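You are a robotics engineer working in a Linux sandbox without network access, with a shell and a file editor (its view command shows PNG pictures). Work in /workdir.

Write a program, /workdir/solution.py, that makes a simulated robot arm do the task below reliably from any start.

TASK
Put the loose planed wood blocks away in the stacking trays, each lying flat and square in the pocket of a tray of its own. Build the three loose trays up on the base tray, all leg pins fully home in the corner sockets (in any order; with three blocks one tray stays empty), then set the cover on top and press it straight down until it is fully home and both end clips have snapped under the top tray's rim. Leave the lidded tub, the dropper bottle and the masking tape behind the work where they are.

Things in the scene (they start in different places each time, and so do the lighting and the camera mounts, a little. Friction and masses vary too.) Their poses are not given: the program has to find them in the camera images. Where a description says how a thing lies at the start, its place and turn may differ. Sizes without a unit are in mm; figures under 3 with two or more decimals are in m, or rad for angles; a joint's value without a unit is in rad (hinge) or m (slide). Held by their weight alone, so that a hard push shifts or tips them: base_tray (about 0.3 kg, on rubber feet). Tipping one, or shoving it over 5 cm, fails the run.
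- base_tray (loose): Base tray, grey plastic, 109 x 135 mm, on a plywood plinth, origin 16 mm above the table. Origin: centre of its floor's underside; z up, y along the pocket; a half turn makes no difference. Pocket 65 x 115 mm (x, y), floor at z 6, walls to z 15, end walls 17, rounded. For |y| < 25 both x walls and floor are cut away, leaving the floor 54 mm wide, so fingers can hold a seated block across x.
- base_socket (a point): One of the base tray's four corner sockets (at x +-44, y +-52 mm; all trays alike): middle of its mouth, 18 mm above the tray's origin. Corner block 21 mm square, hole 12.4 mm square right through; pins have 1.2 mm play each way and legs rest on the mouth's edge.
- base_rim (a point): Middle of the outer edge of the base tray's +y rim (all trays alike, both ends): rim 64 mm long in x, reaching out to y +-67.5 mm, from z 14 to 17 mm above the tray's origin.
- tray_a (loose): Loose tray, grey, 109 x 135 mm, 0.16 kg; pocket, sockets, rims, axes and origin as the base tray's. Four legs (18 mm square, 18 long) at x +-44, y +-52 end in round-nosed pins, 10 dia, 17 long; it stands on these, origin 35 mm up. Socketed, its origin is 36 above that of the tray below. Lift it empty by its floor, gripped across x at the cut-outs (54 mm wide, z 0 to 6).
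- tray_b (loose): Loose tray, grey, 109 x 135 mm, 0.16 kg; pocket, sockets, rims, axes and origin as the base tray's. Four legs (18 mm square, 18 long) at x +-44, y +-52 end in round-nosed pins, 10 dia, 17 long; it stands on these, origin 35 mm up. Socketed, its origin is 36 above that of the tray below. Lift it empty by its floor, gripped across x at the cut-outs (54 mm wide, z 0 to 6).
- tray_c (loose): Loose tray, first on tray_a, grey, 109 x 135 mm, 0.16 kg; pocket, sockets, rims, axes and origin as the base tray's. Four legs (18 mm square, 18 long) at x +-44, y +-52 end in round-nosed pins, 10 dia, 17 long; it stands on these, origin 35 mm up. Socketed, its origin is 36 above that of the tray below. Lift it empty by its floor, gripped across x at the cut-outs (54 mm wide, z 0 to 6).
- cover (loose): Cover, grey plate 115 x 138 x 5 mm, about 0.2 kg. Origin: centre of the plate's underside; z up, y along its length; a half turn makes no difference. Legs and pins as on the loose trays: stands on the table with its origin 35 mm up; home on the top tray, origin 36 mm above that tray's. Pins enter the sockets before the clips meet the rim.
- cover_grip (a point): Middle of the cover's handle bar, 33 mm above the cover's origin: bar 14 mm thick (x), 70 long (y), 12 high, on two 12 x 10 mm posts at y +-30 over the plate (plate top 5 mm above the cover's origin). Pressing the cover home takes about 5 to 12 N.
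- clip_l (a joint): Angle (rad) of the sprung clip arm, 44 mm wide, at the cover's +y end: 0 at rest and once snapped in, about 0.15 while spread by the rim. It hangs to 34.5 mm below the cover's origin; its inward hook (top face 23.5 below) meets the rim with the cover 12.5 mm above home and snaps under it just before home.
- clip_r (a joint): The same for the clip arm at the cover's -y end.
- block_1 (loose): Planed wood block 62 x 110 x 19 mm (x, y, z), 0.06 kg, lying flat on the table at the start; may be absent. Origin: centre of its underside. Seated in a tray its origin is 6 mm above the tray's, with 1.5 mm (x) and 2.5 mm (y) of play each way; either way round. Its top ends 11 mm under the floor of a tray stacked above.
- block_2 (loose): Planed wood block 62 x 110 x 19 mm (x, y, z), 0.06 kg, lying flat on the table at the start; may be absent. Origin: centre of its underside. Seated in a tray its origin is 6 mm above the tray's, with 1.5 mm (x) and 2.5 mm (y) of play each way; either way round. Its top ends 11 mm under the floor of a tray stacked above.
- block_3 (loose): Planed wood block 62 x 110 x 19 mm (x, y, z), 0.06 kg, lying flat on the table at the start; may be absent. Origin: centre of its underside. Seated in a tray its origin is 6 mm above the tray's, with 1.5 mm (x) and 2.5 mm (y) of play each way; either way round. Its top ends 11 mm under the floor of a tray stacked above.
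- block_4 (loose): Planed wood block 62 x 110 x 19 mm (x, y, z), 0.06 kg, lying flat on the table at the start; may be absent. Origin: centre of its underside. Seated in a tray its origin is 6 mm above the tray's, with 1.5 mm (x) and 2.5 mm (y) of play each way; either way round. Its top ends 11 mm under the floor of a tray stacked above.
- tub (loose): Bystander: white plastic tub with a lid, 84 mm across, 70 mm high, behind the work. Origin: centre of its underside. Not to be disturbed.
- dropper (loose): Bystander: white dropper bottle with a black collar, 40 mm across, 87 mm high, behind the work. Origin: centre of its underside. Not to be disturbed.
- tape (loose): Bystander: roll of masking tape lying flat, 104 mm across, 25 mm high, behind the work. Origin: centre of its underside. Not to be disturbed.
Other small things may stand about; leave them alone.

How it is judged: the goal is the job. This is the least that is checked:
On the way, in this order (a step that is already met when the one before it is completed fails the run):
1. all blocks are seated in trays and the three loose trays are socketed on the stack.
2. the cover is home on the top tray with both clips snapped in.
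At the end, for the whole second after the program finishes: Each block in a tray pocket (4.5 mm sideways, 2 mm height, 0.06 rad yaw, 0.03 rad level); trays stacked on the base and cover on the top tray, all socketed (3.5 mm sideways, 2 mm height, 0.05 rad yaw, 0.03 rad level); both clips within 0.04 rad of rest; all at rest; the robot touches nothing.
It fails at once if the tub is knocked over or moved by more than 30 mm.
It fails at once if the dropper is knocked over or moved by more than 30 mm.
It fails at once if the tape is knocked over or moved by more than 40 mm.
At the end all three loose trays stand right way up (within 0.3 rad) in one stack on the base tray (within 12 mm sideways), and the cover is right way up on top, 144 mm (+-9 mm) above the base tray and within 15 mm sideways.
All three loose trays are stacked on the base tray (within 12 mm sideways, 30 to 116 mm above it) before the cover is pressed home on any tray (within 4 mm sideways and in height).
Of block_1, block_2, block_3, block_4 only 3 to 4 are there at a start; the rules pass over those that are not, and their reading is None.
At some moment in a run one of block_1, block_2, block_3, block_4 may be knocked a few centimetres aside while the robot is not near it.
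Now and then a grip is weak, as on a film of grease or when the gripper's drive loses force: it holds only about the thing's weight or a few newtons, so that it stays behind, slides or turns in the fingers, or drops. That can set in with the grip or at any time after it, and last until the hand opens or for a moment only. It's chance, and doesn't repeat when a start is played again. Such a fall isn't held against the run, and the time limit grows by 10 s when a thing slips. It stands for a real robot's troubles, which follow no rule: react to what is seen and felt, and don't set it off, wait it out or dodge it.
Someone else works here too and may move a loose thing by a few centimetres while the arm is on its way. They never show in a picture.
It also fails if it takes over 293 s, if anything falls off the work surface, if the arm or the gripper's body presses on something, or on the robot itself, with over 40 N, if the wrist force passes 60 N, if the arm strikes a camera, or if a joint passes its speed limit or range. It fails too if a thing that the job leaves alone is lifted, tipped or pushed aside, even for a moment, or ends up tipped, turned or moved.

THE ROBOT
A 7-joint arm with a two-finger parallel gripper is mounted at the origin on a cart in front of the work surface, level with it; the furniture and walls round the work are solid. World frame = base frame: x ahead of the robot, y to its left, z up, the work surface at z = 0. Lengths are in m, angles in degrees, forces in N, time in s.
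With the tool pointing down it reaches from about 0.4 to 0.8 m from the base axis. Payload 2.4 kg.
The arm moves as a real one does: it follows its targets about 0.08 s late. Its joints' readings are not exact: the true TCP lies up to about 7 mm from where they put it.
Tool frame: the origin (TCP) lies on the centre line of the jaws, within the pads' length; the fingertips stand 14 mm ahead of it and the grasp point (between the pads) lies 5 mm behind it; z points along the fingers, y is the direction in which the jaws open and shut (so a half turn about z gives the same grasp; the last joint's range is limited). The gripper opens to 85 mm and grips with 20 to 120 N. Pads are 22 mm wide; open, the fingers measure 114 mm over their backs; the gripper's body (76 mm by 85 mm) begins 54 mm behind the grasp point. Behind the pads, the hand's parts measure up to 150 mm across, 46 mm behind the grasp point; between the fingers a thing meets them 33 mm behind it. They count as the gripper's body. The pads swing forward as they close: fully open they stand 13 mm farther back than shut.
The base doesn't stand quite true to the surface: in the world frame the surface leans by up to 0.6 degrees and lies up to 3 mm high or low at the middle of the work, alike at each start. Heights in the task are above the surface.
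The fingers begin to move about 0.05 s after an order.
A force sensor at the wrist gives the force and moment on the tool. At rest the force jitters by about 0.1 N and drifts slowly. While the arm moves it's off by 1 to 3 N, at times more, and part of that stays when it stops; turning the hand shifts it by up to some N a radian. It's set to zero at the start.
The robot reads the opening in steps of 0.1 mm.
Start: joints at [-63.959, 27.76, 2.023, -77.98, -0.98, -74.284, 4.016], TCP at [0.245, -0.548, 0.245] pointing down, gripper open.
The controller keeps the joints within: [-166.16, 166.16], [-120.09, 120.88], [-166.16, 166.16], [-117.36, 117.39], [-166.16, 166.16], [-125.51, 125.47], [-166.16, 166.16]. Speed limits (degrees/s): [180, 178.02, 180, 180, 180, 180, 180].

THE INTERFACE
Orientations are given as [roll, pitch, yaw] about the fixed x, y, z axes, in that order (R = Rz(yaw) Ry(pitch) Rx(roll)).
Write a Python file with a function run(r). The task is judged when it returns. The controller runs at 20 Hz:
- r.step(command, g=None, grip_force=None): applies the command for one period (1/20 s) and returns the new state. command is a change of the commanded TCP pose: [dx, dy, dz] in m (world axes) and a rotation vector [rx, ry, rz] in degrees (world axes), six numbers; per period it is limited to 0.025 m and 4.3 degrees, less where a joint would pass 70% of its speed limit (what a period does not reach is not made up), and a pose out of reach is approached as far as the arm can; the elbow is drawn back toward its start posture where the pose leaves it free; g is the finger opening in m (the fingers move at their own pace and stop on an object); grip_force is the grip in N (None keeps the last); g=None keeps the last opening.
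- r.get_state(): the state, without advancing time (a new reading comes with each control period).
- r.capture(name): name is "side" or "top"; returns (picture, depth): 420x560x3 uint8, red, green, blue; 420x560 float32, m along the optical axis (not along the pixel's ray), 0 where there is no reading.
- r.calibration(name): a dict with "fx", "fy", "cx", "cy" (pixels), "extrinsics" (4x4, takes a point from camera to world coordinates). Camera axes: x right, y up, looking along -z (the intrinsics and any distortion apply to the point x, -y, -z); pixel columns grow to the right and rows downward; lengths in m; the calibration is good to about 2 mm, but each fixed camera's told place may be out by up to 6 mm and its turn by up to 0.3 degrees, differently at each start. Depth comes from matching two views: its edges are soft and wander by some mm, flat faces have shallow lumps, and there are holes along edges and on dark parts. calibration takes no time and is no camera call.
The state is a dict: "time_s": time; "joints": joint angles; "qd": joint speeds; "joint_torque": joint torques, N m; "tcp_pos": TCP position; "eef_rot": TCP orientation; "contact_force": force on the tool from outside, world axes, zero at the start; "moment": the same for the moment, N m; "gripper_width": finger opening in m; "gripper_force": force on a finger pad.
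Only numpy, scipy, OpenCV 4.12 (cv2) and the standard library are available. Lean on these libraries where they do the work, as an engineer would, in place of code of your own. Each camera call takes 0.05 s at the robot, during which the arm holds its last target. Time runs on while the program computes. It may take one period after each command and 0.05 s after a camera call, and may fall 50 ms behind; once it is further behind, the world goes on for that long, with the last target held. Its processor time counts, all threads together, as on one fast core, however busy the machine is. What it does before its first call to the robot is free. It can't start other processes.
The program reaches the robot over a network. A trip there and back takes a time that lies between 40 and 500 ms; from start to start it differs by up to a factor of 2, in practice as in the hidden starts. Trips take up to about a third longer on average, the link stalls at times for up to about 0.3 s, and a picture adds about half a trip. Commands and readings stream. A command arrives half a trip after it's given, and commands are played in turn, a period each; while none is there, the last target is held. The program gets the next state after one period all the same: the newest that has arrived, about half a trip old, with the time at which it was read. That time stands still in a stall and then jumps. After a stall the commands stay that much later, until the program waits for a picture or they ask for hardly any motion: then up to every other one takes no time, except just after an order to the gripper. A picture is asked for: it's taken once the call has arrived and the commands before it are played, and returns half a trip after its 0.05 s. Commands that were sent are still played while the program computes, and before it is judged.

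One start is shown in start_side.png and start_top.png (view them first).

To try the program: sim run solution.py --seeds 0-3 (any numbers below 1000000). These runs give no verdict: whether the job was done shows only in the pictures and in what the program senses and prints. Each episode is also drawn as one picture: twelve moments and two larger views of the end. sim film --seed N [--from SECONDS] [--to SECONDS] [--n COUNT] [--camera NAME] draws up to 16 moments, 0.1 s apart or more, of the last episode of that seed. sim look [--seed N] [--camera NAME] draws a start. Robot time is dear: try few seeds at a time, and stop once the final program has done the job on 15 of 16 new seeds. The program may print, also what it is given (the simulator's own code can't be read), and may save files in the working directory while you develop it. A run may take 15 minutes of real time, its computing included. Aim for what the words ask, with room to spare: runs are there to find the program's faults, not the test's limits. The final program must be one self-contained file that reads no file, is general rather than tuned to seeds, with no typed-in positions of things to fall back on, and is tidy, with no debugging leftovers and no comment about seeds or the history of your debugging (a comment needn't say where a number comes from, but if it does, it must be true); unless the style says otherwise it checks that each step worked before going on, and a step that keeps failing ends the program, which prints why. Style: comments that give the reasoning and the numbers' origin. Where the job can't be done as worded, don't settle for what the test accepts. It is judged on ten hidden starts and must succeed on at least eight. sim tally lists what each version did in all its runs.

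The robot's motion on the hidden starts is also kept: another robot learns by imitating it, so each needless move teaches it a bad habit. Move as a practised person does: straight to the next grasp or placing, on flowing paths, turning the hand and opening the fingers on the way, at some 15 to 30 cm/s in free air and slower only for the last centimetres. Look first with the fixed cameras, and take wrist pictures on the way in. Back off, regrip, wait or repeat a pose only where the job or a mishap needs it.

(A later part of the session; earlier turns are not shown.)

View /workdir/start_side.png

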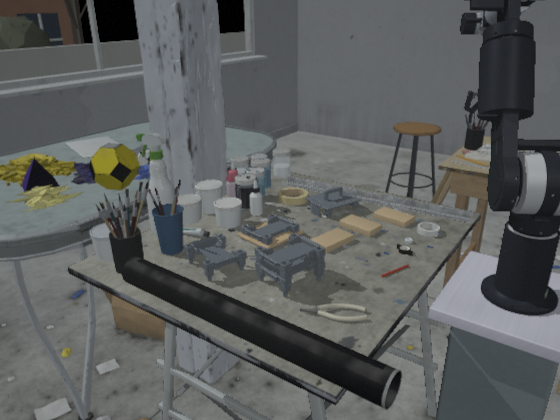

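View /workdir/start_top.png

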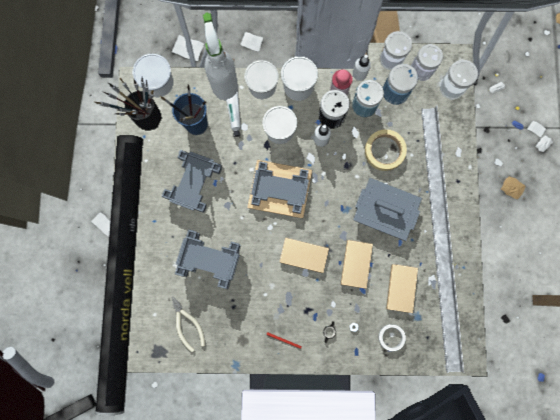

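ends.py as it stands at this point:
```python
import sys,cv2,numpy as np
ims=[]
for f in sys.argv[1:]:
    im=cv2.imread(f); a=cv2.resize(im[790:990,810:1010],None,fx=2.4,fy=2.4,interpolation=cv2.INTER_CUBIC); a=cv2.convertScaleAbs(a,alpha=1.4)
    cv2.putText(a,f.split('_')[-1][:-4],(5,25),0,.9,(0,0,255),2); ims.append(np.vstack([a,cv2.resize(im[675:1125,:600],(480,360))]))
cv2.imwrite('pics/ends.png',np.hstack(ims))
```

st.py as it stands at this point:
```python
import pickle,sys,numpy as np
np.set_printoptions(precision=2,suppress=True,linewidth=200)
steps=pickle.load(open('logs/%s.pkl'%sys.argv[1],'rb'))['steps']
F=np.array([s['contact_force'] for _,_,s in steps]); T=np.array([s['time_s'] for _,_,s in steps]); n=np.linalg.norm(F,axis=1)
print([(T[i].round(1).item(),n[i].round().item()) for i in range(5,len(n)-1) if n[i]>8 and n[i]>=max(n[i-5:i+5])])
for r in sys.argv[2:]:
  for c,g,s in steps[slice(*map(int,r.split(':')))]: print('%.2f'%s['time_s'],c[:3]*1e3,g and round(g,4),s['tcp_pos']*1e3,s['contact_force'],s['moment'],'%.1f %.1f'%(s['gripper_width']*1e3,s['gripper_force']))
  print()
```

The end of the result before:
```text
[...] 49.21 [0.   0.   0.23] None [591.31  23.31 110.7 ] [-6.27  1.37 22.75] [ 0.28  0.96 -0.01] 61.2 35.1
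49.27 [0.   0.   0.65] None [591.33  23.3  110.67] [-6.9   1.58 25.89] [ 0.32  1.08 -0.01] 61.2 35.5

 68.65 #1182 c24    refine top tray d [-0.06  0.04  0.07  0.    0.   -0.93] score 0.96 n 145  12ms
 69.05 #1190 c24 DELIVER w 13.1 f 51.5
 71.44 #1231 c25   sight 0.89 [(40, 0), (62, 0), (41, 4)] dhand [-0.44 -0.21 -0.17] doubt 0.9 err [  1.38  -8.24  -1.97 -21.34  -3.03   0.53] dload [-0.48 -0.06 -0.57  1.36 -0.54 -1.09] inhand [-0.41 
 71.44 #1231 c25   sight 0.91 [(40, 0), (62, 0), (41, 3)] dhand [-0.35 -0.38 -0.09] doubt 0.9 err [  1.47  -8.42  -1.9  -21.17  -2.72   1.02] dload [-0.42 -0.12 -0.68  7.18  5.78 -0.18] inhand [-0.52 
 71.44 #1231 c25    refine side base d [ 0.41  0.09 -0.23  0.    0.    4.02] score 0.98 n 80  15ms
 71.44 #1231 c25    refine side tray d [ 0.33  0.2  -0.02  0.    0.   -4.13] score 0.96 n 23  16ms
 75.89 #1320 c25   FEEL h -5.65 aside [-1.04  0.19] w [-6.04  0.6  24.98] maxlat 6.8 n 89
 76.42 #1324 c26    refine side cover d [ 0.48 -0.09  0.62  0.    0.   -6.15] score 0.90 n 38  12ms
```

```bash
cd /workdir && md5sum solution.py; time sim run solution.py --seeds 200-203 2>&1 | tee logs/final_a.out; python3 ends.py $(grep -o '/workdir/pics/film_[0-9_]*.png' logs/final_a.out)
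```

View /workdir/pics/ends.png

```text
b855b703cfe65c6a5962e0c903e6cbff  solution.py
seed 200: ran (76.26 s, 0.17 s of it while the program computed)
  peaks (forces smoothed over 0.04 s; joint_speed as a share of its limit): {'wrist_N': 22.49, 'joint_speed': 0.51}
  printed:
    Done: the blocks are in their trays, the trays stacked and the cover pressed home.
seed 201: ran (85.78 s, 0.24 s of it while the program computed)
  peaks (forces smoothed over 0.04 s; joint_speed as a share of its limit): {'wrist_N': 27.15, 'joint_speed': 0.5}; upsets: ['block_3 knocked at 9.0 s']
  printed:
    15.7 s: a block has moved by 36 mm
    15.7 s: a block has moved by 6 mm
    17.4 s: the tray slipped out of the fingers
    Done: the blocks are in their trays, the trays stacked and the cover pressed home.
seed 202: ran (91.84 s, 0.26 s of it while the program computed)
  peaks (forces smoothed over 0.04 s; joint_speed as a share of its limit): {'wrist_N': 29.88, 'joint_speed': 0.56}; upsets: ['block_1 knocked at 28.2 s']
  printed:
    18.5 s: the tray slipped out of the fingers
    23.2 s: the tray slipped out of the fingers
    32.7 s: a block has moved by 57 mm
    Done: the blocks are in their trays, the trays stacked and the cover pressed home.
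seed 203: ran (87.41 s, 0.29 s of it while the program computed)
  peaks (forces smoothed over 0.04 s; joint_speed as a share of its limit): {'wrist_N': 26.24, 'joint_speed': 0.51}; upsets: ['block_1 was moved 23 mm at 2.7 s', 'block_4 knocked at 14.0 s']
  printed:
    3.8 s: a block has moved by 22 mm
    4.8 s: the block has no room for the fingers; sliding it clear
    30.7 s: a block has moved by 38 mm
    Done: the blocks are in their trays, the trays stacked and the cover pressed home.
seed 200 drawn, picture: /workdir/pics/film_88_200.png
seed 201 drawn, picture: /workdir/pics/film_88_201.png
seed 202 drawn, picture: /workdir/pics/film_88_202.png
seed 203 drawn, picture: /workdir/pics/film_88_203.png
4 run

real	11m5.180s
user	0m0.096s
sys	0m0.048s
```

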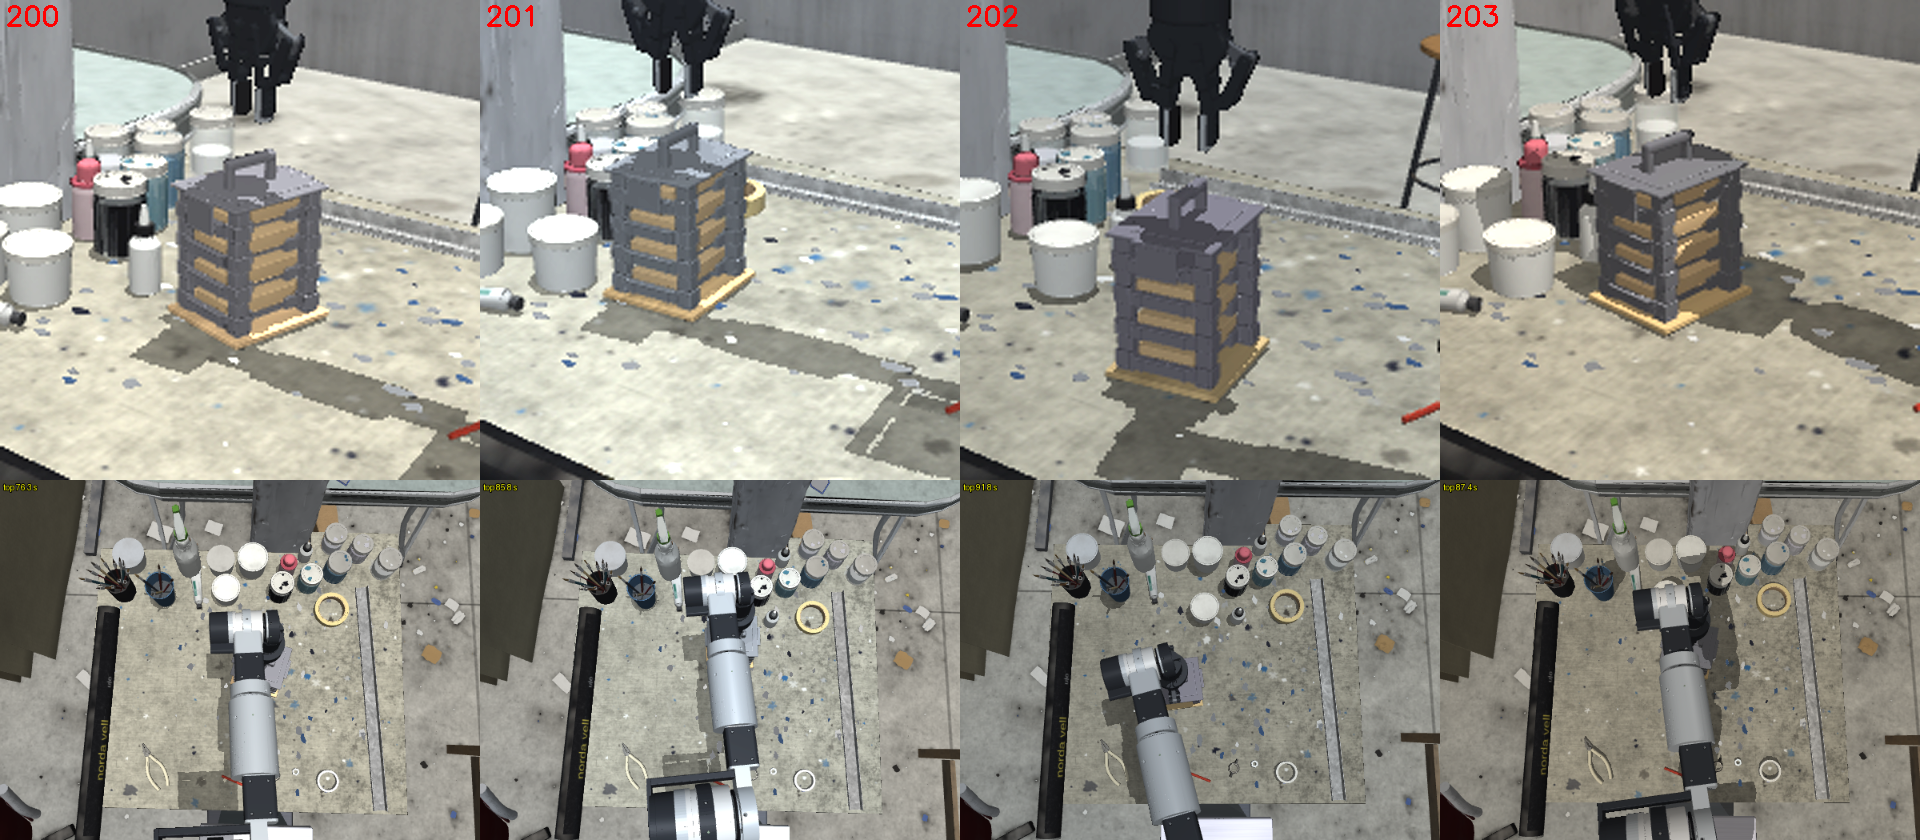

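```bash
cd /workdir && python3 st.py 35830_7238 814:836 | cut -c1-130; python3 st.py 37903_4678 1250:1272 | cut -c1-130; sim run solution.py --seeds 204-207 2>&1 | tee logs/final_b.out; python3 ends.py $(grep -o '/workdir/pics/film_[0-9_]*.png' logs/final_b.out)
```

View /workdir/pics/ends.png

```text
[(6.7, 20.0), (11.0, 18.0), (23.1, 13.0), (27.3, 13.0), (35.2, 12.0), (43.1, 15.0), (55.5, 18.0), (59.8, 15.0), (60.5, 15.0), (62.
46.48 [0. 0. 0.] 0.052 [638.02 187.12  42.3 ] [ 0.37 -0.    0.31] [-0.01  0.    0.  ] 58.0 0.0
46.56 [0. 0. 0.] 0.049 [638.01 187.13  42.3 ] [ 0.49 -0.03  0.39] [-0.01 -0.01 -0.  ] 56.8 0.0
46.61 [0. 0. 0.] 0.042 [637.91 187.22  42.3 ] [0.54 0.13 0.36] [-0.04  0.06  0.  ] 54.8 0.2
46.65 [0. 0. 0.] 0.042 [637.86 187.17  42.32] [0.14 0.43 4.5 ] [ 0.11  0.04 -0.01] 53.6 12.1
46.71 [0. 0. 0.] 0.042 [638.05 187.21  42.58] [-0.41 -0.3   2.39] [-0.09  0.22  0.01] 52.7 41.4
46.76 [0.   0.   0.28] None [638.15 187.22  42.68] [ 0.47 -0.07  0.59] [-0.01  0.07  0.  ] 52.7 41.7
46.80 [-0.   -0.01  0.8 ] None [638.16 187.22  42.66] [ 0.41 -0.02  1.18] [-0.    0.07 -0.  ] 52.7 41.8
46.84 [-0.   -0.03  1.87] None [638.17 187.23  42.63] [-0.02 -0.11  1.61] [-0.05  0.16 -0.01] 52.7 41.8
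46.90 [-0.   -0.05  3.22] None [638.19 187.23  42.55] [ 0.34 -0.2  -0.83] [-0.02  0.03  0.01] 53.6 14.5
46.95 [-0.01 -0.07  4.66] None [638.21 187.25  42.53] [ 0.37 -0.24 -0.64] [-0.02  0.04  0.01] 53.8 8.7
47.01 [-0.02 -0.28  6.3 ] None [638.32 187.29  42.78] [ 0.82 -0.07 -0.67] [ 0.   -0.01 -0.01] 53.8 7.8
47.03 [-0.04 -0.5   8.16] None [638.19 187.25  43.02] [ 0.71  0.02 -1.06] [ 0.   -0.03 -0.01] 53.8 7.8
47.09 [-0.07 -0.94 10.04] None [637.66 187.07  44.87] [ 0.45 -0.19 -1.28] [-0.   -0.02 -0.01] 53.8 7.4
47.12 [-0.12 -1.57 11.64] None [637.45 186.98  47.04] [ 0.31  0.02 -1.12] [-0.   -0.02  0.02] 53.8 7.0
47.19 [-0.19 -2.45 12.72] None [637.41 186.8   54.07] [ 0.17  0.1  -0.42] [-0.   -0.   -0.01] 53.5 0.0
47.26 [-0.27 -3.45 13.19] None [637.52 186.44  64.71] [ 0.69 -0.19 -0.38] [-0. -0.  0.] 43.5 0.0
47.31 [-0.19 -2.41  9.23] None [637.53 186.11  74.84] [ 0.44 -0.27 -1.14] [-0.01  0.01 -0.  ] 42.0 0.0
47.35 [-0.11 -1.38  5.28] None [637.46 185.55  84.42] [-0.37  0.74 -0.9 ] [ 0.01  0.01 -0.01] 42.0 0.0
47.38 [-0.04 -0.52  1.98] None [637.39 184.66  92.72] [ 0.35  1.27 -0.59] [ 0.02  0.01 -0.  ] 42.0 0.0
47.46 [0. 0. 0.] 0.07 [637.45 181.   112.4 ] [-0.05 -0.05  0.85] [-0.02  0.01  0.  ] 42.0 0.0
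47.49 [0. 0. 0.] 0.07 [637.84 179.08 120.39] [-0.58 -0.22  1.13] [-0.02  0.02  0.02] 42.0 0.0
47.56 [0. 0. 0.] 0.07 [638.78 176.14 131.58] [0.1  0.06 2.3 ] [-0.04 -0.02  0.  ] 42.0 0.0

[(12.1, 16.0), (16.1, 9.0), (21.2, 13.0), (25.1, 20.0), (29.8, 14.0), (39.0, 21.0), (48.9, 18.0), (58.5, 13.0), (62.9, 10.0)]
73.55 [0. 0. 0.] 0.002 [ 604.92 -207.6    58.23] [-0.35 -0.74  0.3 ] [-0.14  0.02  0.  ] 13.1 51.4
73.64 [0.   0.   0.22] None [ 604.96 -207.48   58.28] [-0.34 -0.55 -0.21] [-0.1  -0.    0.01] 13.0 59.8
73.70 [0.   0.   0.65] None [ 604.96 -207.48   58.28] [-0.33 -0.53  0.03] [-0.13 -0.    0.02] 13.0 59.8
73.75 [0.   0.   1.61] None [ 604.95 -207.45   58.28] [-0.38 -0.51  0.19] [-0.11 -0.01 -0.02] 13.0 59.9
73.79 [0.   0.02 3.05] None [ 604.94 -207.42   58.23] [-0.18 -0.64 -0.96] [-0.1  -0.01  0.02] 13.5 25.3
73.84 [0.01 0.12 4.74] None [ 604.91 -207.36   58.17] [-0.11 -0.58 -0.63] [-0.11 -0.05  0.01] 13.9 5.6
73.89 [0.03 0.27 6.5 ] None [ 604.9  -207.34   58.3 ] [-0.15 -0.56 -0.87] [-0.08  0.    0.01] 13.9 3.8
73.89 [0.09 0.69 8.31] None [ 604.9  -207.34   58.3 ] [-0.15 -0.56 -0.87] [-0.08  0.    0.01] 13.9 3.8
73.94 [ 0.18  1.41 10.08] None [ 605.08 -207.35   58.85] [-0.22 -0.13 -1.16] [-0. -0.  0.] 13.9 3.5
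74.00 [ 0.3   2.38 11.56] None [ 604.88 -207.28   60.56] [ 0.06 -0.38 -1.44] [-0.1  -0.03  0.02] 13.9 3.4
74.00 [ 0.44  3.53 12.5 ] None [ 604.88 -207.28   60.56] [ 0.06 -0.38 -1.44] [-0.1  -0.03  0.02] 13.9 3.4
74.00 [ 0.61  4.89 12.73] None [ 604.88 -207.28   60.56] [ 0.06 -0.38 -1.44] [-0.1  -0.03  0.02] 13.9 3.4
74.18 [ 0.76  6.1  12.48] None [ 603.92 -206.36   79.59] [-0.56  0.41  0.4 ] [ 0.02  0.04 -0.02] 13.9 1.8
74.25 [ 0.9   7.21 11.94] None [ 606.09 -206.41   85.42] [-0.21  0.25  0.5 ] [ 0.02 -0.    0.01] 13.8 2.4
74.30 [ 1.03  8.27 11.24] None [ 606.09 -206.47   86.  ] [ 0.6  -0.95 -1.28] [-0.13 -0.13  0.01] 13.5 3.3
74.32 [ 1.15  9.23 10.46] None [ 605.59 -206.35   86.26] [ 0.08 -1.37 -2.39] [-0.13 -0.08  0.02] 13.4 3.3
74.38 [ 1.25 10.03  9.67] None [ 603.23 -204.79   91.36] [-1.01 -0.74 -2.66] [-0.04  0.05 -0.  ] 5.0 0.0
74.42 [0.88 7.02 6.77] None [ 602.87 -202.94  101.23] [-0.65 -0.54 -2.13] [-0.08  0.01 -0.01] 2.1 0.0
74.48 [0.5  4.01 3.87] None [ 603.96 -199.71  116.43] [-1.31 -1.17 -1.93] [-0.07  0.01  0.02] 2.0 0.0
74.53 [0.19 1.51 1.45] None [ 604.99 -196.18  127.97] [-1.06 -1.08 -1.08] [-0.08 -0.    0.01] 2.0 0.0
74.58 [0. 0. 0.] 0.03 [ 606.38 -189.45  143.58] [ 0.12 -0.54 -0.88] [-0.07 -0.01  0.01] 2.0 0.0
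74.63 [0. 0. 0.] 0.03 [ 607.51 -182.19  155.97] [-0.37 -0.83 -0.86] [-0.08  0.    0.02] 2.0 0.0

seed 204: ran (82.87 s, 0.25 s of it while the program computed)
  peaks (forces smoothed over 0.04 s; joint_speed as a share of its limit): {'wrist_N': 31.6, 'joint_speed': 0.52}; upsets: ['block_1 knocked at 20.0 s']
  printed:
    26.8 s: a block has moved by 54 mm
    Done: the blocks are in their trays, the trays stacked and the cover pressed home.
seed 205: ran (67.4 s, 0.25 s of it while the program computed)
  peaks (forces smoothed over 0.04 s; joint_speed as a share of its limit): {'wrist_N': 30.85, 'joint_speed': 0.46}; upsets: ['block_1 was moved 21 mm at 2.7 s', 'block_1 knocked at 13.1 s']
  printed:
    3.9 s: a block has moved by 20 mm
    Done: the blocks are in their trays, the trays stacked and the cover pressed home.
seed 206: ran (69.82 s, 0.19 s of it while the program computed)
  peaks (forces smoothed over 0.04 s; joint_speed as a share of its limit): {'wrist_N': 27.46, 'joint_speed': 0.44}; upsets: ['block_1 was moved 22 mm at 3.3 s', 'block_2 knocked at 50.2 s']
  printed:
    7.0 s: a block has moved by 22 mm
    Done: the blocks are in their trays, the trays stacked and the cover pressed home.
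seed 207: ran (102.37 s, 0.42 s of it while the program computed)
  peaks (forces smoothed over 0.04 s; joint_speed as a share of its limit): {'wrist_N': 44.44, 'joint_speed': 0.5}; upsets: ['base_tray was moved 16 mm at 3.0 s', 'block_3 knocked at 38.5 s']
  printed:
    6.5 s: a base has moved by 16 mm
    10.9 s: the block caught 10 mm above home
    45.1 s: a block has moved by 54 mm
    51.6 s: the block caught 13 mm above home
    53.2 s: the block caught 13 mm above home
    54.9 s: the block caught 13 mm above home
    56.6 s: the block caught 12 mm above home
    58.2 s: the block caught 12 mm above home
    59.7 s: the block caught 12 mm above home
    60.1 s: the block will not go in
    Done: the blocks are in their trays, the trays stacked and the cover pressed home.
seed 204 drawn, picture: /workdir/pics/film_92_204.png
seed 205 drawn, picture: /workdir/pics/film_92_205.png
seed 206 drawn, picture: /workdir/pics/film_92_206.png
seed 207 drawn, picture: /workdir/pics/film_92_207.png
4 run
```

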